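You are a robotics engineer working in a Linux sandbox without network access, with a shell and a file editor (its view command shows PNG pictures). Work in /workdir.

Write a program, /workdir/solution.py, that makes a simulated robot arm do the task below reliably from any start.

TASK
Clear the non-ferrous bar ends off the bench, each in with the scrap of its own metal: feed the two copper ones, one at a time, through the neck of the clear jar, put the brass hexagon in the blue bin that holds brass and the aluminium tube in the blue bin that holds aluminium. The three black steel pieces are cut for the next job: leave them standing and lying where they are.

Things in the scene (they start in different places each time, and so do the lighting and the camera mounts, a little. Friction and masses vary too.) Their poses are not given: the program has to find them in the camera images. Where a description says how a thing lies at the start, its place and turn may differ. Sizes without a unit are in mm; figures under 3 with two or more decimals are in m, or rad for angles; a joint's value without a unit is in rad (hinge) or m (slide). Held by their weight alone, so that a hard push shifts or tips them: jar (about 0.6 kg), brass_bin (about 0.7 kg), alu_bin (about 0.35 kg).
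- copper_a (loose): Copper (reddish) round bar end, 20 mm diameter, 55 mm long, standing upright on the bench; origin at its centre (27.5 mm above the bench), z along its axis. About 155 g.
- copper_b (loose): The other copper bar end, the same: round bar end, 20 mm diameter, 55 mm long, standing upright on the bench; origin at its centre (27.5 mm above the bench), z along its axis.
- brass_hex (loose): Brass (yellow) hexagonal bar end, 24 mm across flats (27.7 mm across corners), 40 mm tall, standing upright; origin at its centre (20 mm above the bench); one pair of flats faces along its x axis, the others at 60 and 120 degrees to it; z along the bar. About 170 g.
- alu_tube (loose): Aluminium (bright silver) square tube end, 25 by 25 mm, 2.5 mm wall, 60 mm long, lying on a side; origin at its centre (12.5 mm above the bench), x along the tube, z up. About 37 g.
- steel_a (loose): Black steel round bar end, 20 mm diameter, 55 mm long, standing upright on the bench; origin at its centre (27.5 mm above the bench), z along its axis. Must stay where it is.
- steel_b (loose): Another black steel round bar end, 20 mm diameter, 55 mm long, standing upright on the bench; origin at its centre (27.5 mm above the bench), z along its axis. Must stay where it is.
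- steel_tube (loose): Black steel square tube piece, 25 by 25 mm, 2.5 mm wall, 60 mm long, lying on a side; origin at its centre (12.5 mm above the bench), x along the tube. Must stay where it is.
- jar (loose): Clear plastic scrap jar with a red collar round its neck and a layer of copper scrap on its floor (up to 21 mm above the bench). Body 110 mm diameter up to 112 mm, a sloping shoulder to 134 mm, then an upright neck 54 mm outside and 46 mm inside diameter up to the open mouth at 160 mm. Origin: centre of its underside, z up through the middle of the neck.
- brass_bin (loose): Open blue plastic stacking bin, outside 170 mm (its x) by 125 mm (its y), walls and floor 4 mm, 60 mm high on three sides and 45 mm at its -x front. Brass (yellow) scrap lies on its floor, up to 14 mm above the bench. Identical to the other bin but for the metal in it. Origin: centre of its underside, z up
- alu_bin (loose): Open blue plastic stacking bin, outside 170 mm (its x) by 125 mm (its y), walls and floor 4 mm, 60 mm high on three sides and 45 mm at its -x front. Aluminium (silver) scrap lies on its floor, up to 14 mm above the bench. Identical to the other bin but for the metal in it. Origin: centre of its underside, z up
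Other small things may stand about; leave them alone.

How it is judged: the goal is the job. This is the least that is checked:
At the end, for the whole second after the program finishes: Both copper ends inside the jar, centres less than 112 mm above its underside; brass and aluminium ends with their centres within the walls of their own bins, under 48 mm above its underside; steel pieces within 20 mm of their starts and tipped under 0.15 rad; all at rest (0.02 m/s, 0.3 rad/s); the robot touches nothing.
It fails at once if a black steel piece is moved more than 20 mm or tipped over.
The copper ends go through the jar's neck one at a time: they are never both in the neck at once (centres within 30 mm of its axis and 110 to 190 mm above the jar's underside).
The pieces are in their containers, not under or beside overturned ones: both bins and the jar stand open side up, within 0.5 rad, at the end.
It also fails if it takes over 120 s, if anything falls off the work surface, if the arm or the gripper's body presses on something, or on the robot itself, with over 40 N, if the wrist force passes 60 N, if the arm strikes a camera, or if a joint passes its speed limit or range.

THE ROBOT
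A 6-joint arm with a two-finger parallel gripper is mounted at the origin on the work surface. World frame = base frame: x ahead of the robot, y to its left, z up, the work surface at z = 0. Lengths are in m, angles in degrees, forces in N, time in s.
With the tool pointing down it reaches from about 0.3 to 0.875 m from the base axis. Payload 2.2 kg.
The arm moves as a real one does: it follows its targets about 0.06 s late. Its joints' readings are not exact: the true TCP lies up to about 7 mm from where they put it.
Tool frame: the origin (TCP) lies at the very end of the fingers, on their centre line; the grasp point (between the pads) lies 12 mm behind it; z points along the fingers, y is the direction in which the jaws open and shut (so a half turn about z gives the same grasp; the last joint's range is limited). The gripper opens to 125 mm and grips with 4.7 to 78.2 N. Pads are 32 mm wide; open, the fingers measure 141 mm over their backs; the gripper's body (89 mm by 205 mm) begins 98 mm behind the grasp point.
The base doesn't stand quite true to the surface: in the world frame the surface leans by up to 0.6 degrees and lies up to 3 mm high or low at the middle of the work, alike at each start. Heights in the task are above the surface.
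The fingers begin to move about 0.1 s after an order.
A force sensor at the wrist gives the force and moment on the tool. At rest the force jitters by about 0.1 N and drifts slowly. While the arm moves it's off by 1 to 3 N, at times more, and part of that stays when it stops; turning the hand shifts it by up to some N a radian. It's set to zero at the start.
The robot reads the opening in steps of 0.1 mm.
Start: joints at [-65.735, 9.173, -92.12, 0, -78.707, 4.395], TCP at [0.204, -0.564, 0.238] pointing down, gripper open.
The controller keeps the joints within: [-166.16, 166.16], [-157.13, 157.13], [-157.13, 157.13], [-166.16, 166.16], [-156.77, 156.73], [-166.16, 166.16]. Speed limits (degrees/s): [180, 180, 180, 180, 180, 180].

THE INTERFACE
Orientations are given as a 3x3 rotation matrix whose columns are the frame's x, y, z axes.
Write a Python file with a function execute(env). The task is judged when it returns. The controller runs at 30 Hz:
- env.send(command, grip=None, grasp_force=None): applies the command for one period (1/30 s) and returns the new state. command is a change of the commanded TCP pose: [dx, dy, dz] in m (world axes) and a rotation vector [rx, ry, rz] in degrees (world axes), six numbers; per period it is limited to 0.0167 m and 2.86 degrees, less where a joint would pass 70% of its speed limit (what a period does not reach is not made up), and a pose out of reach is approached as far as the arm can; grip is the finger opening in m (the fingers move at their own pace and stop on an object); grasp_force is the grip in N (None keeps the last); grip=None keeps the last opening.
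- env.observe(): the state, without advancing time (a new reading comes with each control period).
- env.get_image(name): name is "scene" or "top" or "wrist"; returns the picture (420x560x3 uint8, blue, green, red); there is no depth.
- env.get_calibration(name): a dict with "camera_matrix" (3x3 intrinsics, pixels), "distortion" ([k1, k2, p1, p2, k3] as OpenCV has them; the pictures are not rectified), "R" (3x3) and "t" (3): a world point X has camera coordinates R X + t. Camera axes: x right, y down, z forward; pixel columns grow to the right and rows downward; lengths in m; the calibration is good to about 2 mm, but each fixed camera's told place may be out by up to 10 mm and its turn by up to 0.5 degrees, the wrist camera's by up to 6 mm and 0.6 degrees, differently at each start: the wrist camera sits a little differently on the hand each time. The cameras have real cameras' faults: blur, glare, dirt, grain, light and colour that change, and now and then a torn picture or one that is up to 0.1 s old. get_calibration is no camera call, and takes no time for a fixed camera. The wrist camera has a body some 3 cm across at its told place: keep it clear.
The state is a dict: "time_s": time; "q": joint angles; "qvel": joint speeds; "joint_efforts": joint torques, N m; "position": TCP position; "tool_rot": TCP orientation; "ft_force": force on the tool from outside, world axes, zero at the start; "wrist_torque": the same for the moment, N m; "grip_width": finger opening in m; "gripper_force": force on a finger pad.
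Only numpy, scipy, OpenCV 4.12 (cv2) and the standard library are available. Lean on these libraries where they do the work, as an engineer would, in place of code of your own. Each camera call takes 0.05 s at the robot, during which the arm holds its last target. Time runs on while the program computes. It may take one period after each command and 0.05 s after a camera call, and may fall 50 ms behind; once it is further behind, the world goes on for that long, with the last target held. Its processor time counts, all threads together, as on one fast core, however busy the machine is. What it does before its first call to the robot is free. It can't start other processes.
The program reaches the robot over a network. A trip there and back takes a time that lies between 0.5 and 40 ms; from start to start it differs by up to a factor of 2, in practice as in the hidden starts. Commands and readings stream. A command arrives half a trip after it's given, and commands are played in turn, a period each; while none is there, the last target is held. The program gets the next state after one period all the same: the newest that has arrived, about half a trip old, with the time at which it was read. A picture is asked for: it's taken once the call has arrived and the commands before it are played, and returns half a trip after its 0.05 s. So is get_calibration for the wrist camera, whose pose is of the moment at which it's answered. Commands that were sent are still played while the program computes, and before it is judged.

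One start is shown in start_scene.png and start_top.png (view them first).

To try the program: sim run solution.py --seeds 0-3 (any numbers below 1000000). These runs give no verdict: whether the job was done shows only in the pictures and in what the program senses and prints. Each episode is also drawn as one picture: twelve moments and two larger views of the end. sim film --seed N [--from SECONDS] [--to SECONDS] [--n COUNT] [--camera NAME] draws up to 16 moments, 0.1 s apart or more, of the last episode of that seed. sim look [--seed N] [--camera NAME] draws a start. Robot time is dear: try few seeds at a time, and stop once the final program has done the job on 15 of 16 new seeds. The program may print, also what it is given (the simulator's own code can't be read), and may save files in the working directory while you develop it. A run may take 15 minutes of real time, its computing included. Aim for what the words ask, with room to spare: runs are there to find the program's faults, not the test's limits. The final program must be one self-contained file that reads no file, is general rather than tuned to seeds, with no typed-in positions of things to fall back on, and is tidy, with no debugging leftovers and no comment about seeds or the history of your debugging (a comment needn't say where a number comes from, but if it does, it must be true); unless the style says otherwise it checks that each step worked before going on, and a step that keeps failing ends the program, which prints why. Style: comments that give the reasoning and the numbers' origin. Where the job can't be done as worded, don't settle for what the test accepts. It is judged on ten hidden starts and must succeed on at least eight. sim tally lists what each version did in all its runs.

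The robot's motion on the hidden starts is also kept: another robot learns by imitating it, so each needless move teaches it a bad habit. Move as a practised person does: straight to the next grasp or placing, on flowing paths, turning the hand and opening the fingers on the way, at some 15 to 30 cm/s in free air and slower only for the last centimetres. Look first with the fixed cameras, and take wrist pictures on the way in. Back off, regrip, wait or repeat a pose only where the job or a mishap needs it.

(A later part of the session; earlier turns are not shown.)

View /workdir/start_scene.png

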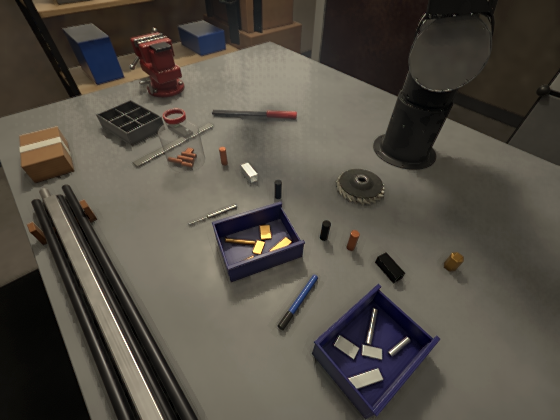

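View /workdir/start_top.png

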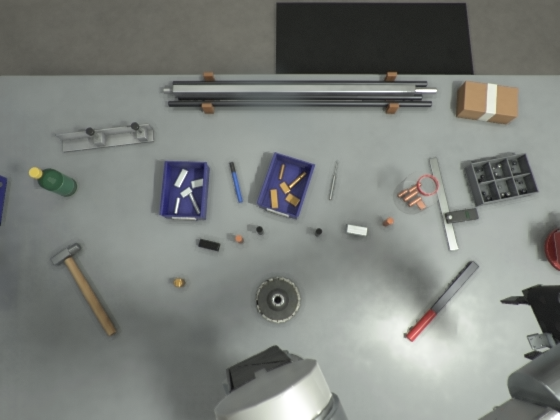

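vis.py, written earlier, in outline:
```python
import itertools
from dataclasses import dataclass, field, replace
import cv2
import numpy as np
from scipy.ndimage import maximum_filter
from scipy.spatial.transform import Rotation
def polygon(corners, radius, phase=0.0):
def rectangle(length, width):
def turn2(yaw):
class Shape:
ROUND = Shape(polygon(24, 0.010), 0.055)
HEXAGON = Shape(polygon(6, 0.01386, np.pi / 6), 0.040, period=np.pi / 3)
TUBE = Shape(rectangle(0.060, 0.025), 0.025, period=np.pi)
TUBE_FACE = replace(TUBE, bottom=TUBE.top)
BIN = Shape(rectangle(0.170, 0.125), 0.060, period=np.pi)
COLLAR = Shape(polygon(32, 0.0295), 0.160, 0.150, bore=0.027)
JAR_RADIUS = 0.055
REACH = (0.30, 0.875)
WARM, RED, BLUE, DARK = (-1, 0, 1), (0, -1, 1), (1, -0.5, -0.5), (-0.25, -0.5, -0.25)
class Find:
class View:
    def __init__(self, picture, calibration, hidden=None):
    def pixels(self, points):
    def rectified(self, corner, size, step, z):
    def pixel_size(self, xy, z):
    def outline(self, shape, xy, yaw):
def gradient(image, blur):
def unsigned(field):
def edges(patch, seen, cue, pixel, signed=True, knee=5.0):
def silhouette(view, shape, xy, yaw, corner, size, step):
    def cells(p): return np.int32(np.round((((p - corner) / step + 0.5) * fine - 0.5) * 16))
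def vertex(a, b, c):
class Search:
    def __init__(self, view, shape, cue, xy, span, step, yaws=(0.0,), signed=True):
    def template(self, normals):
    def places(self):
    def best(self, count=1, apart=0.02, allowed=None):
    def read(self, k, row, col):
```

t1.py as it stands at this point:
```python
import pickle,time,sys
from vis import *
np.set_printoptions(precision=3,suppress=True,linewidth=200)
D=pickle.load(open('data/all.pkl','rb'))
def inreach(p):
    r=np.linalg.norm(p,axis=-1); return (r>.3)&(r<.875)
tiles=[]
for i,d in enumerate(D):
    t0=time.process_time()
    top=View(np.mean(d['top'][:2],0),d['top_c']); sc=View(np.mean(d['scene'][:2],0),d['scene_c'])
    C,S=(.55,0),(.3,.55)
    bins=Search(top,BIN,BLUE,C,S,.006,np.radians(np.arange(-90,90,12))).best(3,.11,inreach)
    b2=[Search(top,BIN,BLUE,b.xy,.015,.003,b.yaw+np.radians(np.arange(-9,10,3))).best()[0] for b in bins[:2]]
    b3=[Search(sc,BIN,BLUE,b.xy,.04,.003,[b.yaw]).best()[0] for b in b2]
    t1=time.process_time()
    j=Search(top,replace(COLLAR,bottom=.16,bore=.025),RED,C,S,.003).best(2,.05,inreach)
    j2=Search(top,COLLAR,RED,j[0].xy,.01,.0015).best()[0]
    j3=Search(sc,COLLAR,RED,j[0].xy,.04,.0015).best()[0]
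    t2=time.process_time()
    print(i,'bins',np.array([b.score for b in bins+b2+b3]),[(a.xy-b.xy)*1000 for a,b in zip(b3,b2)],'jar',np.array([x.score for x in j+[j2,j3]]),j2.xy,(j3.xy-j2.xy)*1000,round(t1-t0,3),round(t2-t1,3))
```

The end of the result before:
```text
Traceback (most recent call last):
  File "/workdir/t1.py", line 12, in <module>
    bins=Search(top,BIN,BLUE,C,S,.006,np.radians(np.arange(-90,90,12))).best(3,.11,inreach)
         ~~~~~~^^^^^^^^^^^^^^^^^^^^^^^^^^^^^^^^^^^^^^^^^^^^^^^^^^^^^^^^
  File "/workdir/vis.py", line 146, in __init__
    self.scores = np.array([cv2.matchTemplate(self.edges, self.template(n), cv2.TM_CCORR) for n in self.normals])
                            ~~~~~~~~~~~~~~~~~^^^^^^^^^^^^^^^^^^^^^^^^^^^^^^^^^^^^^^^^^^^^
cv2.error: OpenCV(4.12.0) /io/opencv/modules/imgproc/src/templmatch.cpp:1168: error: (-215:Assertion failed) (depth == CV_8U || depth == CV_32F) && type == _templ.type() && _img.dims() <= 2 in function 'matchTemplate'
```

```bash
cd /workdir; sed -i 's/\* pixel$/* float(pixel)/' vis.py; python3 t1.py
```

```text
0 bins [0.588 0.512 0.219 0.82  0.632 0.724 0.789] [array([-12.829,  -4.379]), array([-17.206,  -8.823])] jar [0.702 0.177 0.757 0.856] [0.583 0.375] [-20.427  -4.894] 0.617 0.066
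1 bins [0.596 0.539 0.235 0.787 0.684 0.508 0.689] [array([ 16.962, -20.653]), array([  9.139, -14.626])] jar [0.69  0.245 0.656 0.837] [ 0.608 -0.301] [16.392 -5.902] 0.456 0.103
2 bins [0.588 0.466 0.239 0.723 0.808 0.806 0.746] [array([-3.335,  6.906]), array([-1.143, 12.079])] jar [0.675 0.192 0.695 0.802] [0.612 0.279] [-3.103  6.884] 0.554 0.097
3 bins [0.531 0.458 0.221 0.677 0.767 0.684 0.556] [array([-16.64,   7.51]), array([-4.151, -1.876])] jar [0.661 0.217 0.705 0.838] [ 0.511 -0.355] [-1.902 28.099] 0.474 0.102
4 bins [0.602 0.568 0.226 0.752 0.812 0.7   0.529] [array([ 2.943, -2.264]), array([5.266, 0.435])] jar [0.74  0.201 0.761 0.855] [ 0.624 -0.346] [7.692 2.056] 0.475 0.085
5 bins [0.6   0.545 0.227 0.813 0.663 0.404 0.512] [array([-4.102, -4.771]), array([ 1.58, -8.23])] jar [0.688 0.203 0.625 0.882] [ 0.504 -0.336] [  0.821 -15.518] 0.52 0.104
6 bins [0.548 0.532 0.229 0.687 0.734 0.831 0.874] [array([ 2.16 , -5.693]), array([ 3.857, -8.297])] jar [0.735 0.218 0.757 0.709] [0.553 0.44 ] [-6.02   1.716] 0.586 0.101
7 bins [0.512 0.499 0.217 0.687 0.781 0.649 0.775] [array([-8.468,  2.411]), array([-13.36 ,   7.344])] jar [0.685 0.211 0.739 0.899] [0.628 0.254] [-8.099  4.047] 0.507 0.08
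8 bins [0.531 0.517 0.233 0.81  0.766 0.681 0.454] [array([-14.447,   4.724]), array([-20.963,  -6.099])] jar [0.539 0.207 0.557 0.757] [0.6   0.043] [-16.244  -0.166] 0.48 0.069
9 bins [0.566 0.524 0.221 0.814 0.812 0.53  0.629] [array([12.465,  0.127]), array([5.253, 8.479])] jar [0.566 0.221 0.523 0.813] [ 0.585 -0.043] [6.254 7.147] 0.395 0.064
10 bins [0.541 0.525 0.227 0.702 0.767 0.689 0.635] [array([-2.872, -0.439]), array([0.067, 6.794])] jar [0.762 0.211 0.76  0.764] [0.549 0.355] [-4.393  4.792] 0.445 0.087
11 bins [0.496 0.336 0.182 0.726 0.647 0.656 0.483] [array([ 5.721, -1.577]), array([11.695, -8.662])] jar [0.401 0.166 0.448 0.762] [ 0.696 -0.092] [ 7.571 -2.989] 0.485 0.085
12 bins [0.492 0.366 0.225 0.658 0.657 0.721 0.511] [array([-21.48 ,  -9.095]), array([-12.991,  -8.912])] jar [0.732 0.245 0.73  0.876] [ 0.509 -0.339] [-14.593   1.03 ] 0.488 0.096
13 bins [0.465 0.379 0.226 0.736 0.757 0.546 0.672] [array([ 2.628, -5.315]), array([1.062, 5.942])] jar [0.693 0.241 0.667 0.775] [0.703 0.012] [-0.764 -4.921] 0.395 0.073
14 bins [0.559 0.494 0.209 0.781 0.803 0.599 0.575] [array([ 1.929, -1.632]), array([ 0.342, -7.841])] jar [0.627 0.182 0.589 0.739] [ 0.648 -0.039] [ 0.4 -4.1] 0.414 0.09
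15 bins [0.56  0.437 0.256 0.689 0.787 0.581 0.561] [array([-7.748, -4.225]), array([-4.372, -8.596])] jar [0.619 0.237 0.61  0.777] [ 0.63  -0.273] [-4.487  6.307] 0.51 0.072
16 bins [0.553 0.483 0.234 0.743 0.788 0.473 0.454] [array([-14.365,  -6.019]), array([-11.289,  -7.071])] jar [0.676 0.222 0.603 0.803] [ 0.629 -0.262] [-11.904  -3.071] 0.461 0.099
17 bins [0.526 0.522 0.216 0.795 0.788 0.711 0.429] [array([15.175, -6.748]), array([ 17.033, -12.851])] jar [0.687 0.202 0.626 0.83 ] [0.668 0.041] [15.053 -6.291] 0.491 0.084
18 bins [0.64  0.552 0.236 0.81  0.772 0.585 0.437] [array([-0.31 ,  5.799]), array([ 6.322, -4.495])] jar [0.611 0.186 0.592 0.705] [0.681 0.061] [ 0.897 -1.144] 0.487 0.091
19 bins [0.598 0.547 0.246 0.793 0.647 0.466 0.298] [array([18.755, 10.886]), array([ 6.465, 16.385])] jar [0.72  0.215 0.761 0.685] [ 0.616 -0.364] [16.021 32.419] 0.463 0.083
20 bins [0.536 0.477 0.234 0.813 0.789 0.663 0.485] [array([-5.949,  4.724]), array([-1.619, -2.533])] jar [0.553 0.227 0.543 0.806] [ 0.667 -0.045] [-3.82  -1.241] 0.478 0.089
21 bins [0.531 0.447 0.246 0.671 0.783 0.603 0.501] [array([-7.93 ,  5.213]), array([-11.187,   3.701])] jar [0.6   0.2   0.531 0.859] [ 0.593 -0.268] [-2.661 11.892] 0.48 0.09
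22 bins [0.495 0.441 0.236 0.81  0.753 0.707 0.625] [array([-3.722, 15.284]), array([-6.34 ,  0.827])] jar [0.658 0.23  0.707 0.829] [ 0.698 -0.036] [-5.869 12.974] 0.476 0.086
23 bins [0.506 0.469 0.202 0.806 0.758 0.441 0.826] [array([-15.854, -18.365]), array([-13.071,  -9.644])] jar [0.696 0.209 0.715 0.832] [ 0.727 -0.043] [-14.176 -15.339] 0.46 0.085
24 bins [0.557 0.529 0.229 0.713 0.764 0.658 0.588] [array([13.341,  9.012]), array([16.082, 13.793])] jar [0.771 0.192 0.776 0.737] [0.569 0.388] [8.71  6.966] 0.471 0.087
25 bins [0.572 0.45  0.236 0.758 0.744 0.794 0.531] [array([ 4.839, -8.886]), array([ 14.91 , -12.172])] jar [0.666 0.266 0.704 0.881] [ 0.574 -0.342] [ 9.911 -2.992] 0.527 0.107
26 bins [0.502 0.496 0.25  0.675 0.769 0.509 0.562] [array([-0.191, -5.606]), array([ 3.977, -3.386])] jar [0.566 0.228 0.504 0.844] [ 0.521 -0.234] [4.943 1.664] 0.576 0.107
27 bins [0.541 0.499 0.223 0.806 0.664 0.606 0.679] [array([-0.08 ,  6.827]), array([-0.964, 11.265])] jar [0.739 0.232 0.74  0.856] [ 0.623 -0.313] [ 2.008 23.755] 0.61 0.084
28 bins [0.548 0.457 0.225 0.717 0.758 0.605 0.416] [array([-0.161, -0.144]), array([ 9.499, -6.329])] jar [0.618 0.2   0.549 0.849] [ 0.554 -0.257] [4.14 9.65] 0.548 0.101
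29 bins [0.559 0.554 0.254 0.785 0.743 0.673 0.794] [array([ 6.975, -7.543]), array([ 5.155, -6.038])] jar [0.739 0.229 0.711 0.763] [0.518 0.406] [11.29  -4.586] 0.554 0.1
30 bins [0.605 0.491 0.22  0.7   0.737 0.591 0.414] [array([9.071, 5.547]), array([19.59 ,  8.552])] jar [0.692 0.207 0.696 0.827] [ 0.604 -0.314] [8.84  7.474] 0.559 0.099
31 bins [0.598 0.445 0.234 0.746 0.778 0.549 0.451] [array([-15.175,  -7.786]), array([-13.713,  -9.055])] jar [0.766 0.233 0.75  0.834] [ 0.584 -0.283] [-11.203  -8.626] 0.543 0.085
32 bins [0.445 0.256 0.183 0.77  0.581 0.738 0.465] [array([ -6.318, -18.992]), array([ -0.525, -24.459])] jar [0.512 0.208 0.53  0.846] [0.606 0.002] [ -6.737 -16.111] 0.467 0.075
33 bins [0.594 0.448 0.209 0.834 0.791 0.534 0.702] [array([  2.577, -10.659]), array([-6.797, -1.965])] jar [0.682 0.196 0.727 0.807] [0.709 0.047] [-4.705 -7.083] 0.469 0.081
34 bins [0.587 0.416 0.24  0.695 0.734 0.703 0.678] [array([0.477, 1.325]), array([3.81 , 2.227])] jar [0.736 0.246 0.746 0.865] [0.552 0.304] [0.289 5.945] 0.561 0.069
35 bins [0.579 0.541 0.236 0.817 0.828 0.606 0.509] [array([-5.181, -8.512]), array([  5.516, -18.016])] jar [0.539 0.226 0.535 0.745] [ 0.711 -0.096] [ -3.563 -11.596] 0.573 0.098
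36 bins [0.479 0.466 0.231 0.754 0.716 0.582 0.645] [array([-3.058,  4.872]), array([-3.102, 17.114])] jar [0.604 0.208 0.594 0.783] [ 0.643 -0.06 ] [-0.837 13.128] 0.566 0.095
37 bins [0.57  0.544 0.205 0.698 0.758 0.824 0.9  ] [array([-7.494,  0.088]), array([-8.364,  1.967])] jar [0.674 0.175 0.737 0.839] [0.644 0.264] [-3.006  2.52 ] 0.519 0.099
38 bins [0.579 0.503 0.229 0.774 0.732 0.548 0.418] [array([-14.113, -17.844]), array([-14.284, -14.813])] jar [0.538 0.196 0.502 0.811] [ 0.558 -0.248] [-12.77  -17.966] 0.554 0.097
39 bins [0.512 0.355 0.198 0.796 0.642 0.508 0.77 ] [array([7.659, 0.535]), array([2.409, 5.631])] jar [0.671 0.238 0.659 0.838] [0.704 0.07 ] [3.759 1.592] 0.543 0.067
```

```bash
cd /workdir; cat >> vis.py <<'E'


def distance_to(find, xy):
    """Distance in plan from points to a found thing's outline (negative inside)."""
    local = (xy - find.xy) @ turn2(find.yaw)
    if find.shape.period == np.pi:
        d = np.abs(local) - find.shape.plan.max(0)
        return np.linalg.norm(np.maximum(d, 0), axis=-1) + np.minimum(d.max(-1), 0)
    return np.linalg.norm(local, axis=-1) - np.linalg.norm(find.shape.plan[0])


def in_reach(xy):
    r = np.linalg.norm(xy, axis=-1)
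    return (r > REACH[0]) & (r < REACH[1])


BENCH_CENTRE, BENCH_SPAN = np.array([0.55, 0.0]), np.array([0.30, 0.55])


def bench_map(view, step, z):
    corner = BENCH_CENTRE - BENCH_SPAN
    patch, seen = view.rectified(corner, tuple(int(n) for n in 2 * BENCH_SPAN / step), step, z)
    patch[~seen] = 128
    rows, cols = np.indices(seen.shape)
    return patch, corner + np.dstack([cols, rows]) * step


def disc(radius, step):
    n = 2 * int(round(radius / step)) + 1
    return cv2.getStructuringElement(cv2.MORPH_ELLIPSE, (n, n))


def find_bins(view):
    step = 0.004
    patch, places = bench_map(view, step, 0.05)
    blue = cv2.GaussianBlur(cv2.transform(patch, np.float32([BLUE])), (0, 0), 1)
    mask = np.uint8(blue > 0.35 * np.percentile(blue, 98))
    cv2.drawContours(mask, cv2.findContours(mask, cv2.RETR_EXTERNAL, cv2.CHAIN_APPROX_SIMPLE)[0], -1, 1, -1)
    mask = cv2.morphologyEx(mask, cv2.MORPH_CLOSE, disc(0.012, step))
    mask = cv2.morphologyEx(mask, cv2.MORPH_OPEN, disc(0.024, step))
    bins = []
    for contour in cv2.findContours(mask, cv2.RETR_EXTERNAL, cv2.CHAIN_APPROX_SIMPLE)[0]:
        centre, (a, b), angle = cv2.minAreaRect(contour)
        xy = places[0, 0] + np.array(centre) * step
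        if in_reach(xy) and min(a, b) * step > 0.08:
            yaw = np.radians(angle if a > b else angle - 90)
            bins.append(Search(view, BIN, BLUE, xy, 0.03, step, yaw + np.radians(np.arange(-12, 13, 4))).best()[0])
    return sorted(bins, key=lambda b: -b.score)[:2]


def spots(view, cue, allowed, count):
    """Places where a patch the size of a bar end stands out from all that is round it."""
    step = 0.003
    patch, places = bench_map(view, step, 0.03)
    level = cv2.GaussianBlur(cv2.transform(patch, np.float32([cue])), (0, 0), 1.5)
    surround = cv2.dilate(level, disc(0.030, step) - np.pad(disc(0.027, step), 1))
    response = level - (surround + cv2.medianBlur(np.uint8(np.clip(level + 128*(cue!=DARK)+255*(cue==DARK), 0, 255)), 21) - 128*(cue!=DARK)-255*(cue==DARK)) / 2
    peaks = (response == maximum_filter(response, 9)) & (response > 2)
    xy, response = places[peaks], response[peaks]
    keep = allowed(xy)
    return xy[keep][np.argsort(-response[keep])[:count]]
E
sed -i 's/ + cv2.medianBlur(np.uint8(np.clip(level + 128\*(cue!=DARK)+255\*(cue==DARK), 0, 255)), 21) - 128\*(cue!=DARK)-255\*(cue==DARK))/ + cv2.blur(level, (21, 21)))/' vis.py
cat > t1.py <<'E'
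import pickle,time,sys
from vis import *
np.set_printoptions(precision=3,suppress=True,linewidth=200)
D=pickle.load(open('data/all.pkl','rb'))
def hue(f):
    b,g,r=f.colour-f.around*f.colour.mean()/f.around.mean()
    return np.degrees(np.arctan2(g-b,r-g)),np.hypot(g-b,r-g)
mode=sys.argv[1]
for i,d in enumerate(D):
    t0=time.process_time()
    top=View(np.mean(d['top'][:2],0),d['top_c']); sc=View(np.mean(d['scene'][:2],0),d['scene_c'])
    bins=find_bins(top)
    b3=[Search(sc,BIN,BLUE,b.xy,.04,.004,[b.yaw]).best()[0] for b in bins]
    j=Search(top,replace(COLLAR,bottom=.16,bore=.025),RED,BENCH_CENTRE,BENCH_SPAN,.003).best(1,.05,in_reach)[0]
    off=np.mean([a.xy-b.xy for a,b in zip(b3,bins)],0)
    def free(xy): return in_reach(xy)&(np.linalg.norm(xy-j.xy,axis=-1)>.063)&(distance_to(bins[0],xy)>.005)&(distance_to(bins[1],xy)>.005)
    t1=time.process_time()
    out=[]
    if mode=='w':
      for xy in spots(top,WARM,free,5):
        a=Search(top,ROUND,WARM,xy,.012,.002).best()[0]; h=Search(top,HEXAGON,WARM,xy,.012,.002).best()[0]
        b=Search(sc,ROUND if hue(a)[0]<45 else HEXAGON,WARM,a.xy+off,.02,.002).best()[0]
        out.append('%.2f/%.2f w%.2f s%.2f h%d,%d c%d,%d'%(a.score,h.score,a.weakest,b.score,hue(a)[0],hue(b)[0],hue(a)[1],hue(b)[1]))
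    if mode=='d':
      for xy in spots(top,DARK,free,6):
        a=Search(top,ROUND,DARK,xy,.012,.002).best()[0]
        b=Search(sc,ROUND,DARK,a.xy+off,.02,.002).best()[0]
        out.append('%.2f w%.2f s%.2f k%.2f,%.2f'%(a.score,a.weakest,b.score,a.colour.mean()/a.around.mean(),b.colour.mean()/b.around.mean()))
    if mode=='t':
      for c in Search(top,TUBE_FACE,DARK,BENCH_CENTRE,BENCH_SPAN,.004,np.radians(np.arange(0,180,15)),False).best(5,.04,free):
        a=Search(top,TUBE_FACE,DARK,c.xy,.008,.002,c.yaw+np.radians(np.arange(-12,13,6)),False).best()[0]
        b=Search(sc,TUBE,DARK,a.xy+off,.02,.002,[a.yaw],False).best()[0]
        out.append('%.2f %.2f w%.2f s%.2f k%.2f'%(c.score,a.score,a.weakest,b.score,a.colour.mean()/a.around.mean()))
    print(i,'%.2f %.2f'%(t1-t0,time.process_time()-t1),'%.2f'%min(b.score for b in bins),' | '.join(out))
E
python3 t1.py w; python3 t1.py d;python3 t1.py t
```

```text
0 0.24 0.10 0.31 0.90/0.92 w0.84 s0.42 h62,39 c35,9 | 0.85/0.78 w0.80 s0.89 h24,16 c33,34 | 0.81/0.77 w0.44 s0.59 h73,74 c50,60 | 0.76/0.64 w0.68 s0.91 h19,24 c17,36 | 0.34/0.35 w0.11 s0.04 h4,32 c11,1
1 0.19 0.08 0.67 0.95/0.92 w0.94 s0.85 h56,59 c42,35 | 0.89/0.85 w0.81 s0.88 h30,20 c36,31 | 0.85/0.80 w0.77 s0.64 h21,13 c41,19 | 0.25/0.26 w-0.02 s0.02 h0,-43 c11,0 | 0.27/0.28 w-0.12 s0.16 h103,-117 c11,2
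2 0.22 0.09 0.69 0.92/0.87 w0.91 s0.91 h36,19 c37,36 | 0.89/0.87 w0.86 s0.86 h27,15 c32,22 | 0.61/0.67 w0.31 s0.23 h4,-168 c38,1 | 0.88/0.87 w0.81 s0.89 h66,57 c35,36 | 0.21/0.22 w0.02 s0.01 h-4,-91 c8,0
3 0.19 0.09 0.30 0.94/0.94 w0.92 s0.92 h62,50 c49,39 | 0.88/0.85 w0.82 s0.87 h31,27 c40,31 | 0.61/0.66 w0.29 s0.29 h2,16 c41,1 | 0.83/0.81 w0.41 s0.42 h74,81 c70,65 | 0.85/0.79 w0.78 s0.90 h24,18 c32,30
4 0.19 0.10 0.69 0.94/0.93 w0.92 s0.90 h69,62 c49,33 | 0.90/0.85 w0.86 s0.87 h27,13 c33,24 | 0.89/0.83 w0.82 s0.89 h31,17 c31,31 | 0.27/0.34 w0.14 s0.08 h23,80 c20,12 | 0.26/0.28 w0.14 s0.07 h4,-12 c4,0
5 0.19 0.10 0.64 0.92/0.92 w0.90 s0.83 h64,79 c43,35 | 0.90/0.86 w0.87 s0.69 h51,27 c35,40 | 0.89/0.86 w0.81 s0.92 h30,19 c35,33 | 0.24/0.24 w0.05 s0.03 h0,-22 c13,1 | 0.38/0.44 w0.02 s0.26 h88,70 c10,24
6 0.27 0.12 0.29 0.93/0.91 w0.91 s0.91 h62,66 c42,47 | 0.80/0.75 w0.69 s0.91 h30,29 c27,33 | 0.65/0.70 w0.29 s0.30 h71,-49 c52,2 | 0.77/0.71 w0.58 s0.87 h25,38 c30,40 | 0.64/0.69 w0.43 s0.30 h0,5 c45,23
7 0.24 0.14 0.65 0.88/0.89 w0.85 s0.91 h62,59 c37,37 | 0.63/0.67 w0.32 s0.28 h0,-4 c48,5 | 0.83/0.78 w0.76 s0.87 h28,29 c37,29 | 0.83/0.78 w0.70 s0.85 h33,14 c34,27 | 0.25/0.30 w0.07 s0.26 h2,13 c12,21
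8 0.27 0.14 0.73 0.86/0.78 w0.82 s0.69 h32,23 c30,45 | 0.87/0.79 w0.81 s0.90 h31,25 c30,34 | 0.85/0.85 w0.84 s0.65 h81,58 c31,11 | 0.19/0.21 w0.01 s0.01 h43,121 c0,0 | 0.23/0.23 w0.03 s0.11 h16,35 c1,1
9 0.29 0.13 0.75 0.93/0.94 w0.89 s0.67 h63,53 c55,28 | 0.89/0.84 w0.85 s0.64 h28,23 c37,21 | 0.89/0.83 w0.85 s0.88 h18,20 c38,28 | 0.31/0.29 w0.02 s0.06 h12,-83 c1,2 | 0.37/0.34 w0.05 s0.38 h91,68 c8,42
10 0.26 0.10 0.31 0.93/0.93 w0.92 s0.90 h64,61 c50,40 | 0.92/0.87 w0.87 s0.91 h33,17 c36,35 | 0.87/0.83 w0.78 s0.89 h30,20 c43,28 | 0.83/0.80 w0.50 s0.67 h70,68 c71,79 | 0.27/0.36 w0.19 s0.00 h33,90 c14,0
11 0.24 0.12 0.59 0.80/0.79 w0.76 s0.88 h60,55 c18,25 | 0.69/0.59 w0.61 s0.92 h44,19 c15,36 | 0.53/0.42 w0.40 s0.95 h41,21 c11,40 | 0.14/0.15 w-0.02 s0.06 h30,102 c0,0 | 0.12/0.14 w0.01 s0.01 h-19,38 c1,0
12 0.23 0.14 0.41 0.88/0.86 w0.84 s0.91 h24,24 c33,41 | 0.92/0.92 w0.91 s0.93 h63,56 c41,39 | 0.90/0.85 w0.87 s0.92 h24,14 c38,38 | 0.64/0.69 w0.37 s0.30 h4,2 c43,3 | 0.23/0.28 w0.02 s0.07 h4,98 c1,1
13 0.27 0.12 0.69 0.92/0.93 w0.90 s0.93 h73,59 c45,42 | 0.86/0.80 w0.78 s0.89 h25,24 c35,31 | 0.83/0.78 w0.75 s0.86 h33,32 c31,28 | 0.32/0.40 w0.23 s0.07 h43,102 c26,5 | 0.54/0.41 w0.25 s0.09 h0,76 c14,3
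14 0.24 0.10 0.74 0.95/0.93 w0.94 s0.85 h54,56 c45,24 | 0.88/0.83 w0.79 s0.85 h28,13 c36,27 | 0.88/0.82 w0.83 s0.84 h28,6 c39,18 | 0.25/0.26 w-0.13 s0.10 h-2,-144 c8,1 | 0.36/0.33 w0.01 s0.24 h87,86 c7,5
15 0.18 0.10 0.65 0.92/0.93 w0.90 s0.81 h60,71 c43,41 | 0.91/0.87 w0.89 s0.83 h40,32 c34,27 | 0.85/0.82 w0.72 s0.90 h28,23 c24,30 | 0.26/0.34 w0.15 s0.10 h36,42 c22,32 | 0.27/0.35 w0.18 s0.11 h35,35 c22,30
16 0.34 0.12 0.69 0.92/0.92 w0.91 s0.90 h58,53 c43,40 | 0.66/0.69 w0.45 s0.25 h0,10 c53,2 | 0.91/0.85 w0.88 s0.87 h21,17 c41,26 | 0.83/0.77 w0.67 s0.85 h30,16 c25,28 | 0.54/0.40 w0.25 s0.24 h0,8 c12,6
17 0.23 0.13 0.28 0.94/0.93 w0.93 s0.91 h61,49 c49,40 | 0.85/0.80 w0.78 s0.86 h27,21 c39,24 | 0.61/0.69 w0.29 s0.20 h71,89 c54,3 | 0.80/0.74 w0.67 s0.91 h25,27 c26,28 | 0.22/0.22 w0.01 s0.04 h0,1 c9,12
18 0.23 0.12 0.74 0.84/0.78 w0.76 s0.84 h23,13 c27,22 | 0.82/0.75 w0.70 s0.78 h23,0 c30,32 | 0.89/0.89 w0.87 s0.91 h83,56 c35,39 | 0.23/0.30 w0.17 s0.03 h67,64 c16,0 | 0.20/0.22 w-0.21 s0.01 h29,-68 c1,0
19 0.23 0.15 0.61 0.93/0.93 w0.92 s0.76 h64,52 c45,20 | 0.92/0.86 w0.91 s0.58 h34,0 c37,7 | 0.87/0.84 w0.81 s0.56 h34,0 c33,6 | 0.31/0.39 w0.19 s0.01 h42,46 c24,0 | 0.35/0.42 w0.26 s0.06 h47,29 c28,5
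20 0.20 0.10 0.72 0.94/0.94 w0.93 s0.94 h59,57 c44,54 | 0.90/0.87 w0.83 s0.97 h42,18 c33,45 | 0.88/0.84 w0.77 s0.94 h23,18 c30,48 | 0.26/0.35 w0.14 s0.03 h13,63 c22,2 | 0.53/0.60 w0.36 s0.18 h56,-41 c17,1
21 0.20 0.10 0.63 0.92/0.90 w0.90 s0.95 h23,21 c35,49 | 0.95/0.94 w0.95 s0.91 h60,71 c47,38 | 0.90/0.87 w0.86 s0.93 h34,22 c35,43 | 0.30/0.38 w0.20 s0.06 h44,51 c26,11 | 0.36/0.33 w0.08 s0.23 h83,-115 c2,0
22 0.18 0.14 0.71 0.94/0.94 w0.93 s0.91 h76,67 c55,47 | 0.86/0.81 w0.81 s0.89 h26,23 c40,29 | 0.31/0.38 w0.20 s0.03 h16,-52 c23,0 | 0.84/0.78 w0.75 s0.93 h27,20 c34,37 | 0.29/0.30 w-0.12 s0.04 h2,-164 c6,0
23 0.22 0.11 0.73 0.91/0.92 w0.89 s0.79 h56,49 c41,21 | 0.93/0.89 w0.91 s0.87 h35,8 c39,32 | 0.88/0.84 w0.81 s0.87 h34,12 c32,29 | 0.20/0.21 w-0.01 s0.01 h2,-28 c2,0 | 0.26/0.29 w-0.04 s0.34 h89,-38 c14,0
24 0.24 0.09 0.65 0.93/0.91 w0.90 s0.93 h60,54 c40,37 | 0.88/0.83 w0.81 s0.87 h22,27 c41,31 | 0.88/0.82 w0.84 s0.91 h24,13 c30,31 | 0.22/0.28 w0.00 s0.00 h-17,0 c1,0 | 0.67/0.65 w0.47 s0.11 h63,69 c22,0
25 0.19 0.10 0.38 0.91/0.89 w0.85 s0.91 h35,14 c31,31 | 0.90/0.91 w0.88 s0.87 h62,63 c40,33 | 0.90/0.85 w0.86 s0.89 h24,23 c38,36 | 0.37/0.45 w0.24 s0.00 h11,-173 c17,0 | 0.21/0.24 w0.02 s0.17 h-15,25 c2,2
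26 0.20 0.11 0.63 0.94/0.94 w0.93 s0.91 h66,59 c48,43 | 0.89/0.85 w0.82 s0.90 h34,12 c36,32 | 0.87/0.83 w0.80 s0.86 h29,11 c37,30 | 0.26/0.34 w0.14 s0.04 h45,62 c32,2 | 0.23/0.24 w-0.03 s0.03 h0,84 c5,0
0 0.28 0.10 0.31 0.93 w0.90 s0.97 k0.50,0.21 | 0.74 w0.15 s0.46 k0.61,0.73 | 0.85 w0.55 s0.94 k0.59,0.25 | 0.77 w0.47 s0.52 k0.48,0.31 | 0.89 w0.72 s0.56 k0.61,0.65 | 0.62 w0.33 s0.50 k0.71,0.87
1 0.25 0.09 0.67 0.92 w0.83 s0.94 k0.46,0.28 | 0.95 w0.91 s0.93 k0.54,0.18 | 0.79 w0.50 s0.30 k0.63,0.53 | 0.90 w0.80 s0.56 k0.58,0.60 | 0.70 w0.37 s0.49 k0.32,0.24 | 0.84 w0.72 s0.73 k0.70,0.48
2 0.21 0.07 0.69 0.93 w0.85 s0.97 k0.45,0.14 | 0.95 w0.89 s0.94 k0.40,0.13 | 0.89 w0.75 s0.64 k0.64,0.51 | 0.69 w0.44 s0.60 k0.30,0.07 | 0.72 w0.57 s0.70 k0.81,0.59 | 0.67 w0.42 s0.12 k0.56,0.99
3 0.17 0.07 0.30 0.92 w0.86 s0.96 k0.44,0.13 | 0.93 w0.78 s0.95 k0.44,0.10 | 0.76 w0.63 s0.86 k0.66,0.53 | 0.88 w0.70 s0.66 k0.65,0.46 | 0.67 w0.41 s0.34 k0.73,0.90 | 0.76 w0.65 s0.50 k0.51,0.22
4 0.18 0.09 0.69 0.95 w0.90 s0.98 k0.42,0.22 | 0.93 w0.89 s0.94 k0.45,0.43 | 0.87 w0.80 s0.54 k0.57,0.69 | 0.75 w0.22 s0.38 k0.66,0.58 | 0.82 w0.74 s0.77 k0.70,0.53 | 0.72 w0.47 s0.48 k0.38,0.62
5 0.19 0.09 0.64 0.96 w0.94 s0.95 k0.40,0.31 | 0.95 w0.92 s0.98 k0.41,0.16 | 0.57 w0.18 s0.49 k0.46,0.37 | 0.72 w0.29 s0.47 k0.36,0.38 | 0.69 w0.14 s0.48 k0.39,0.38 | 0.63 w0.03 s0.94 k0.83,0.45
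6 0.17 0.09 0.29 0.93 w0.90 s0.96 k0.53,0.13 | 0.92 w0.81 s0.94 k0.49,0.13 | 0.76 w0.68 s0.59 k0.64,0.68 | 0.90 w0.77 s0.56 k0.60,0.58 | 0.84 w0.73 s0.86 k0.75,0.57 | 0.65 w0.40 s0.86 k0.39,0.14
7 0.22 0.09 0.65 0.91 w0.74 s0.96 k0.48,0.13 | 0.91 w0.81 s0.96 k0.48,0.16 | 0.90 w0.81 s0.66 k0.59,0.56 | 0.70 w0.55 s0.00 k0.66,1.00 | 0.86 w0.84 s0.79 k0.70,0.58 | 0.81 w0.74 s0.94 k0.79,0.50
8 0.21 0.10 0.73 0.96 w0.92 s0.97 k0.48,0.24 | 0.90 w0.70 s0.95 k0.51,0.17 | 0.67 w0.46 s0.39 k0.70,0.84 | 0.64 w0.40 s0.46 k0.46,0.18 | 0.75 w0.41 s0.29 k0.64,0.64 | 0.88 w0.63 s0.52 k0.59,0.62
9 0.25 0.09 0.75 0.96 w0.92 s0.91 k0.43,0.27 | 0.95 w0.94 s0.95 k0.48,0.21 | 0.65 w0.52 s0.58 k0.72,0.49 | 0.72 w0.63 s0.37 k0.74,0.88 | 0.63 w0.35 s0.32 k0.49,0.67 | 0.87 w0.73 s0.60 k0.57,0.59
10 0.23 0.08 0.31 0.94 w0.89 s0.95 k0.47,0.21 | 0.92 w0.81 s0.95 k0.52,0.16 | 0.22 w0.15 s0.04 k0.83,0.99 | 0.72 w0.54 s0.79 k0.79,0.48 | 0.90 w0.77 s0.53 k0.56,0.60 | 0.73 w0.24 s0.50 k0.57,0.58
11 0.20 0.08 0.59 0.91 w0.90 s0.95 k0.69,0.29 | 0.87 w0.82 s0.97 k0.70,0.16 | 0.74 w0.48 s0.73 k0.65,0.45 | 0.82 w0.74 s0.56 k0.75,0.56 | 0.63 w0.34 s0.34 k0.83,0.85 | 0.50 w0.22 s0.96 k0.92,0.43
12 0.19 0.11 0.41 0.93 w0.85 s0.97 k0.51,0.16 | 0.89 w0.58 s0.94 k0.63,0.16 | 0.82 w0.56 s0.90 k0.71,0.52 | 0.88 w0.74 s0.59 k0.66,0.56 | 0.81 w0.73 s0.30 k0.76,0.97 | 0.66 w0.39 s0.48 k0.68,0.17
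13 0.26 0.11 0.69 0.95 w0.93 s0.94 k0.47,0.12 | 0.94 w0.92 s0.96 k0.47,0.15 | 0.81 w0.74 s0.34 k0.69,0.78 | 0.69 w0.48 s0.87 k0.85,0.52 | 0.84 w0.65 s0.72 k0.71,0.43 | 0.80 w0.49 s0.73 k0.71,0.43
14 0.27 0.09 0.74 0.93 w0.90 s0.90 k0.49,0.52 | 0.94 w0.88 s0.93 k0.46,0.25 | 0.87 w0.82 s0.39 k0.64,0.97 | 0.44 w0.16 s0.38 k0.79,0.85 | 0.69 w0.44 s0.56 k0.70,0.68 | 0.87 w0.63 s0.60 k0.61,0.63
15 0.20 0.11 0.65 0.94 w0.90 s0.92 k0.47,0.18 | 0.94 w0.89 s0.95 k0.47,0.14 | 0.68 w0.63 s0.95 k0.68,0.47 | 0.66 w0.57 s0.55 k0.67,0.76 | 0.88 w0.70 s0.73 k0.60,0.48 | 0.57 w0.24 s0.45 k0.73,0.60
16 0.26 0.10 0.69 0.94 w0.92 s0.96 k0.48,0.14 | 0.93 w0.80 s0.97 k0.47,0.20 | 0.56 w0.36 s0.13 k0.73,0.99 | 0.45 w0.02 s0.22 k0.70,0.86 | 0.89 w0.74 s0.66 k0.55,0.55 | 0.24 w-0.10 s0.16 k0.97,1.03
17 0.15 0.07 0.28 0.93 w0.88 s0.96 k0.48,0.17 | 0.22 w0.02 s0.12 k0.76,0.46 | 0.94 w0.85 s0.93 k0.44,0.34 | 0.90 w0.82 s0.60 k0.55,0.58 | 0.76 w0.65 s0.40 k0.66,0.77 | 0.77 w0.44 s0.35 k0.34,0.31
18 0.17 0.09 0.74 0.95 w0.93 s0.96 k0.47,0.19 | 0.86 w0.68 s0.94 k0.60,0.28 | 0.87 w0.82 s0.52 k0.60,0.55 | 0.67 w0.61 s0.45 k0.78,0.70 | 0.66 w0.34 s0.51 k0.42,0.25 | 0.76 w0.47 s0.85 k0.77,0.51
19 0.23 0.11 0.61 0.95 w0.91 s0.89 k0.48,0.54 | 0.93 w0.88 s0.79 k0.50,0.76 | 0.61 w0.26 s0.89 k0.70,0.72 | 0.21 w0.07 s0.09 k1.04,1.00 | 0.88 w0.65 s0.58 k0.57,0.68 | 0.51 w0.32 s0.48 k0.47,0.76
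20 0.23 0.08 0.72 0.93 w0.87 s0.90 k0.48,0.35 | 0.95 w0.93 s0.97 k0.44,0.29 | 0.71 w0.40 s0.56 k0.36,0.19 | 0.73 w0.51 s0.52 k0.67,0.69 | 0.62 w0.47 s0.91 k0.76,0.43 | 0.88 w0.76 s0.64 k0.57,0.54
21 0.19 0.08 0.63 0.93 w0.85 s0.91 k0.47,0.12 | 0.93 w0.87 s0.95 k0.45,0.07 | 0.73 w0.66 s0.43 k0.73,0.76 | 0.47 w0.34 s0.20 k0.78,0.68 | 0.37 w0.25 s0.11 k0.62,1.00 | 0.62 w0.34 s0.46 k0.72,0.87
22 0.18 0.09 0.71 0.77 w0.61 s0.00 k0.66,1.00 | 0.94 w0.85 s0.96 k0.46,0.11 | 0.95 w0.92 s0.96 k0.41,0.17 | 0.91 w0.82 s0.55 k0.56,0.56 | 0.79 w0.71 s0.44 k0.71,0.75 | 0.79 w0.75 s0.94 k0.78,0.48
23 0.24 0.11 0.73 0.93 w0.84 s0.85 k0.44,0.42 | 0.92 w0.82 s0.55 k0.53,0.73 | 0.90 w0.85 s0.87 k0.47,0.39 | 0.81 w0.53 s0.10 k0.66,1.00 | 0.57 w0.26 s0.50 k0.36,0.41 | 0.68 w0.34 s0.49 k0.29,0.40
24 0.25 0.10 0.65 0.96 w0.95 s0.97 k0.43,0.12 | 0.95 w0.93 s0.96 k0.50,0.12 | 0.90 w0.84 s0.59 k0.57,0.58 | 0.66 w0.28 s0.68 k0.35,0.43 | 0.67 w0.21 s0.65 k0.32,0.43 | 0.59 w0.08 s0.54 k0.67,0.63
25 0.24 0.11 0.38 0.90 w0.88 s0.94 k0.45,0.16 | 0.32 w0.12 s0.04 k0.90,0.99 | 0.92 w0.78 s0.93 k0.46,0.17 | 0.81 w0.64 s0.78 k0.62,0.53 | 0.74 w0.53 s0.58 k0.46,0.40 | 0.87 w0.69 s0.61 k0.64,0.54
26 0.22 0.07 0.63 0.94 w0.90 s0.94 k0.46,0.24 | 0.93 w0.85 s0.95 k0.46,0.22 | 0.83 w0.72 s0.32 k0.70,0.93 | 0.55 w0.42 s0.25 k0.71,0.86 | 0.76 w0.28 s0.65 k0.72,0.51 | 0.59 w0.45 s0.86 k0.83,0.56
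0 0.26 0.52 0.31 0.81 0.91 w0.86 s0.69 k1.55 | 0.69 0.67 w0.32 s0.90 k0.56 | 0.60 0.60 w0.08 s0.37 k0.75 | 0.58 0.62 w0.50 s0.27 k0.78 | 0.57 0.57 w-0.47 s0.42 k0.75
1 0.19 0.69 0.67 0.89 0.91 w0.64 s0.90 k0.31 | 0.77 0.86 w0.56 s0.32 k1.52 | 0.65 0.70 w-0.26 s0.21 k0.62 | 0.63 0.60 w0.04 s0.31 k0.80 | 0.61 0.69 w-0.30 s0.10 k0.63
2 0.25 0.58 0.69 0.87 0.90 w0.72 s0.96 k0.28 | 0.79 0.92 w0.88 s0.60 k1.47 | 0.66 0.61 w0.25 s0.57 k0.76 | 0.62 0.60 w0.16 s0.58 k0.71 | 0.57 0.56 w0.19 s0.34 k0.74
3 0.20 0.73 0.30 0.76 0.88 w0.67 s0.43 k1.50 | 0.74 0.81 w0.45 s0.80 k0.34 | 0.70 0.69 w0.37 s0.32 k0.75 | 0.60 0.61 w-0.04 s0.28 k0.65 | 0.59 0.73 w0.48 s0.30 k1.75
4 0.26 0.65 0.69 0.88 0.91 w0.85 s0.88 k0.35 | 0.74 0.90 w0.88 s0.58 k1.42 | 0.66 0.70 w0.60 s0.37 k0.75 | 0.53 0.54 w0.27 s0.28 k0.75 | 0.52 0.51 w-0.62 s0.39 k0.73
5 0.26 0.66 0.64 0.83 0.88 w0.81 s0.91 k0.33 | 0.81 0.92 w0.85 s0.69 k1.73 | 0.68 0.74 w-0.26 s0.33 k0.52 | 0.55 0.62 w-0.28 s0.16 k0.59 | 0.55 0.57 w0.38 s0.35 k0.74
6 0.20 0.51 0.29 0.84 0.89 w0.84 s0.81 k0.36 | 0.72 0.90 w0.81 s0.71 k1.38 | 0.65 0.64 w0.34 s0.22 k0.66 | 0.65 0.63 w0.28 s0.36 k0.74 | 0.58 0.57 w0.48 s0.35 k0.73
7 0.21 0.54 0.65 0.81 0.87 w0.73 s0.94 k0.31 | 0.79 0.90 w0.87 s0.46 k1.41 | 0.62 0.66 w0.11 s0.54 k0.74 | 0.59 0.60 w-0.28 s0.43 k0.70 | 0.59 0.64 w-0.32 s0.20 k0.65
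8 0.19 0.61 0.73 0.79 0.88 w0.82 s0.93 k0.38 | 0.56 0.55 w0.28 s0.25 k0.83 | 0.54 0.51 w0.21 s0.20 k0.81 | 0.54 0.55 w-0.21 s0.36 k0.79 | 0.53 0.51 w0.20 s0.26 k0.79
9 0.24 0.63 0.75 0.82 0.86 w0.74 s0.86 k0.36 | 0.81 0.92 w0.79 s0.50 k1.52 | 0.63 0.62 w0.48 s0.55 k0.72 | 0.56 0.58 w-0.47 s0.26 k0.58 | 0.53 0.57 w0.08 s0.37 k0.74
10 0.23 0.54 0.31 0.83 0.94 w0.92 s0.68 k1.48 | 0.78 0.82 w0.68 s0.87 k0.34 | 0.64 0.60 w0.40 s0.34 k0.70 | 0.62 0.56 w0.30 s0.33 k0.76 | 0.58 0.65 w0.49 s0.43 k1.72
11 0.17 0.62 0.59 0.76 0.87 w0.70 s0.91 k0.66 | 0.59 0.77 w0.47 s0.73 k1.19 | 0.51 0.58 w-0.29 s0.45 k0.81 | 0.46 0.46 w-0.32 s0.44 k0.86 | 0.44 0.46 w-0.08 s0.45 k0.89
12 0.21 0.58 0.41 0.78 0.91 w0.87 s0.68 k1.48 | 0.75 0.80 w0.62 s0.89 k0.59 | 0.69 0.68 w0.46 s0.27 k0.73 | 0.61 0.70 w-0.04 s0.34 k0.67 | 0.55 0.54 w0.21 s0.50 k0.72
13 0.23 0.58 0.69 0.79 0.94 w0.90 s0.34 k1.51 | 0.78 0.86 w0.75 s0.90 k0.37 | 0.59 0.58 w0.25 s0.40 k0.79 | 0.58 0.57 w0.12 s0.37 k0.79 | 0.53 0.62 w-0.26 s0.23 k1.25
14 0.20 0.54 0.74 0.76 0.90 w0.86 s0.43 k1.45 | 0.68 0.75 w0.46 s0.86 k0.44 | 0.54 0.48 w-0.17 s0.30 k0.79 | 0.52 0.51 w-0.23 s0.26 k0.77 | 0.51 0.54 w-0.40 s0.23 k0.76
15 0.18 0.61 0.65 0.87 0.95 w0.90 s0.53 k1.61 | 0.74 0.75 w0.57 s0.87 k0.44 | 0.67 0.61 w0.31 s0.23 k0.71 | 0.61 0.74 w-0.37 s0.36 k1.46 | 0.61 0.69 w-0.27 s0.22 k0.71
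16 0.16 0.60 0.69 0.84 0.87 w0.60 s0.92 k0.32 | 0.81 0.94 w0.92 s0.61 k1.69 | 0.70 0.71 w0.54 s0.30 k0.62 | 0.64 0.65 w0.57 s0.36 k0.77 | 0.61 0.63 w0.49 s0.27 k0.79
17 0.25 0.60 0.28 0.85 0.89 w0.69 s0.94 k0.28 | 0.79 0.88 w0.83 s0.77 k1.45 | 0.66 0.74 w-0.25 s0.37 k0.53 | 0.65 0.63 w0.31 s0.18 k0.66 | 0.63 0.63 w0.46 s0.30 k0.74
18 0.18 0.51 0.74 0.81 0.93 w0.89 s0.88 k0.37 | 0.54 0.48 w-0.39 s0.33 k0.71 | 0.51 0.54 w-0.33 s0.26 k0.55 | 0.51 0.51 w0.28 s0.32 k0.81 | 0.50 0.49 w-0.57 s0.37 k0.76
19 0.15 0.52 0.61 0.81 0.83 w0.76 s0.72 k0.33 | 0.75 0.90 w0.90 s0.52 k1.54 | 0.61 0.65 w0.58 s0.31 k0.75 | 0.59 0.61 w0.41 s0.22 k0.73 | 0.54 0.55 w-0.63 s0.43 k0.73
20 0.26 0.65 0.72 0.86 0.90 w0.82 s0.92 k0.30 | 0.72 0.91 w0.90 s0.74 k1.36 | 0.65 0.63 w0.18 s0.53 k0.74 | 0.63 0.69 w-0.29 s0.28 k0.65 | 0.58 0.57 w0.43 s0.37 k0.76
21 0.24 0.68 0.63 0.85 0.90 w0.80 s0.94 k0.38 | 0.82 0.93 w0.82 s0.53 k1.66 | 0.63 0.65 w0.40 s0.39 k0.73 | 0.60 0.59 w0.39 s0.29 k0.70 | 0.57 0.70 w-0.51 s0.26 k1.46
22 0.25 0.67 0.71 0.79 0.93 w0.90 s0.60 k1.41 | 0.74 0.80 w0.45 s0.96 k0.53 | 0.63 0.75 w-0.25 s0.34 k1.49 | 0.59 0.59 w-0.07 s0.56 k0.76 | 0.56 0.56 w0.21 s0.55 k0.82
23 0.23 0.59 0.73 0.86 0.91 w0.73 s0.95 k0.29 | 0.79 0.90 w0.79 s0.68 k1.45 | 0.61 0.67 w-0.19 s0.27 k0.62 | 0.58 0.57 w-0.11 s0.61 k0.72 | 0.55 0.53 w0.06 s0.45 k0.75
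24 0.17 0.64 0.65 0.88 0.90 w0.81 s0.87 k0.32 | 0.76 0.89 w0.71 s0.34 k1.42 | 0.65 0.70 w-0.36 s0.40 k0.65 | 0.57 0.59 w0.45 s0.42 k0.79 | 0.56 0.56 w0.28 s0.34 k0.74
25 0.23 0.65 0.38 0.83 0.82 w0.53 s0.96 k0.25 | 0.77 0.86 w0.75 s0.53 k1.35 | 0.66 0.64 w0.21 s0.26 k0.71 | 0.66 0.66 w0.47 s0.32 k0.71 | 0.62 0.72 w-0.30 s0.26 k0.49
26 0.23 0.66 0.63 0.78 0.82 w0.51 s0.82 k0.42 | 0.75 0.93 w0.89 s0.54 k1.62 | 0.60 0.68 w-0.35 s0.23 k1.34 | 0.59 0.67 w-0.48 s0.26 k0.55 | 0.56 0.64 w-0.45 s0.18 k1.51
Traceback (most recent call last):
  File "/workdir/t1.py", line 20, in <module>
    for xy in spots(top,WARM,free,5):
              ~~~~~^^^^^^^^^^^^^^^^^
  File "/workdir/vis.py", line 248, in spots
    keep = allowed(xy)
  File "/workdir/t1.py", line 16, in free
    def free(xy): return in_reach(xy)&(np.linalg.norm(xy-j.xy,axis=-1)>.063)&(distance_to(bins[0],xy)>.005)&(distance_to(bins[1],xy)>.005)
                                                                                                                         ~~~~^^^
IndexError: list index out of range
Traceback (most recent call last):
  File "/workdir/t1.py", line 25, in <module>
    for xy in spots(top,DARK,free,6):
              ~~~~~^^^^^^^^^^^^^^^^^
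  File "/workdir/vis.py", line 248, in spots
    keep = allowed(xy)
  File "/workdir/t1.py", line 16, in free
    def free(xy): return in_reach(xy)&(np.linalg.norm(xy-j.xy,axis=-1)>.063)&(distance_to(bins[0],xy)>.005)&(distance_to(bins[1],xy)>.005)
                                                                                                                         ~~~~^^^
IndexError: list index out of range
Traceback (most recent call last):
  File "/workdir/t1.py", line 30, in <module>
    for c in Search(top,TUBE_FACE,DARK,BENCH_CENTRE,BENCH_SPAN,.004,np.radians(np.arange(0,180,15)),False).best(5,.04,free):
             ~~~~~~~~~~~~~~~~~~~~~~~~~~~~~~~~~~~~~~~~~~~~~~~~~~~~~~~~~~~~~~~~~~~~~~~~~~~~~~~~~~~~~~~~~~~~~~~~~~^^^^^^^^^^^^
  File "/workdir/vis.py", line 158, in best
    flat = np.where(allowed(self.places()), flat, -1).astype(np.float32)
                    ~~~~~~~^^^^^^^^^^^^^^^
  File "/workdir/t1.py", line 16, in free
    def free(xy): return in_reach(xy)&(np.linalg.norm(xy-j.xy,axis=-1)>.063)&(distance_to(bins[0],xy)>.005)&(distance_to(bins[1],xy)>.005)
                                                                                                                         ~~~~^^^
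IndexError: list index out of range
```

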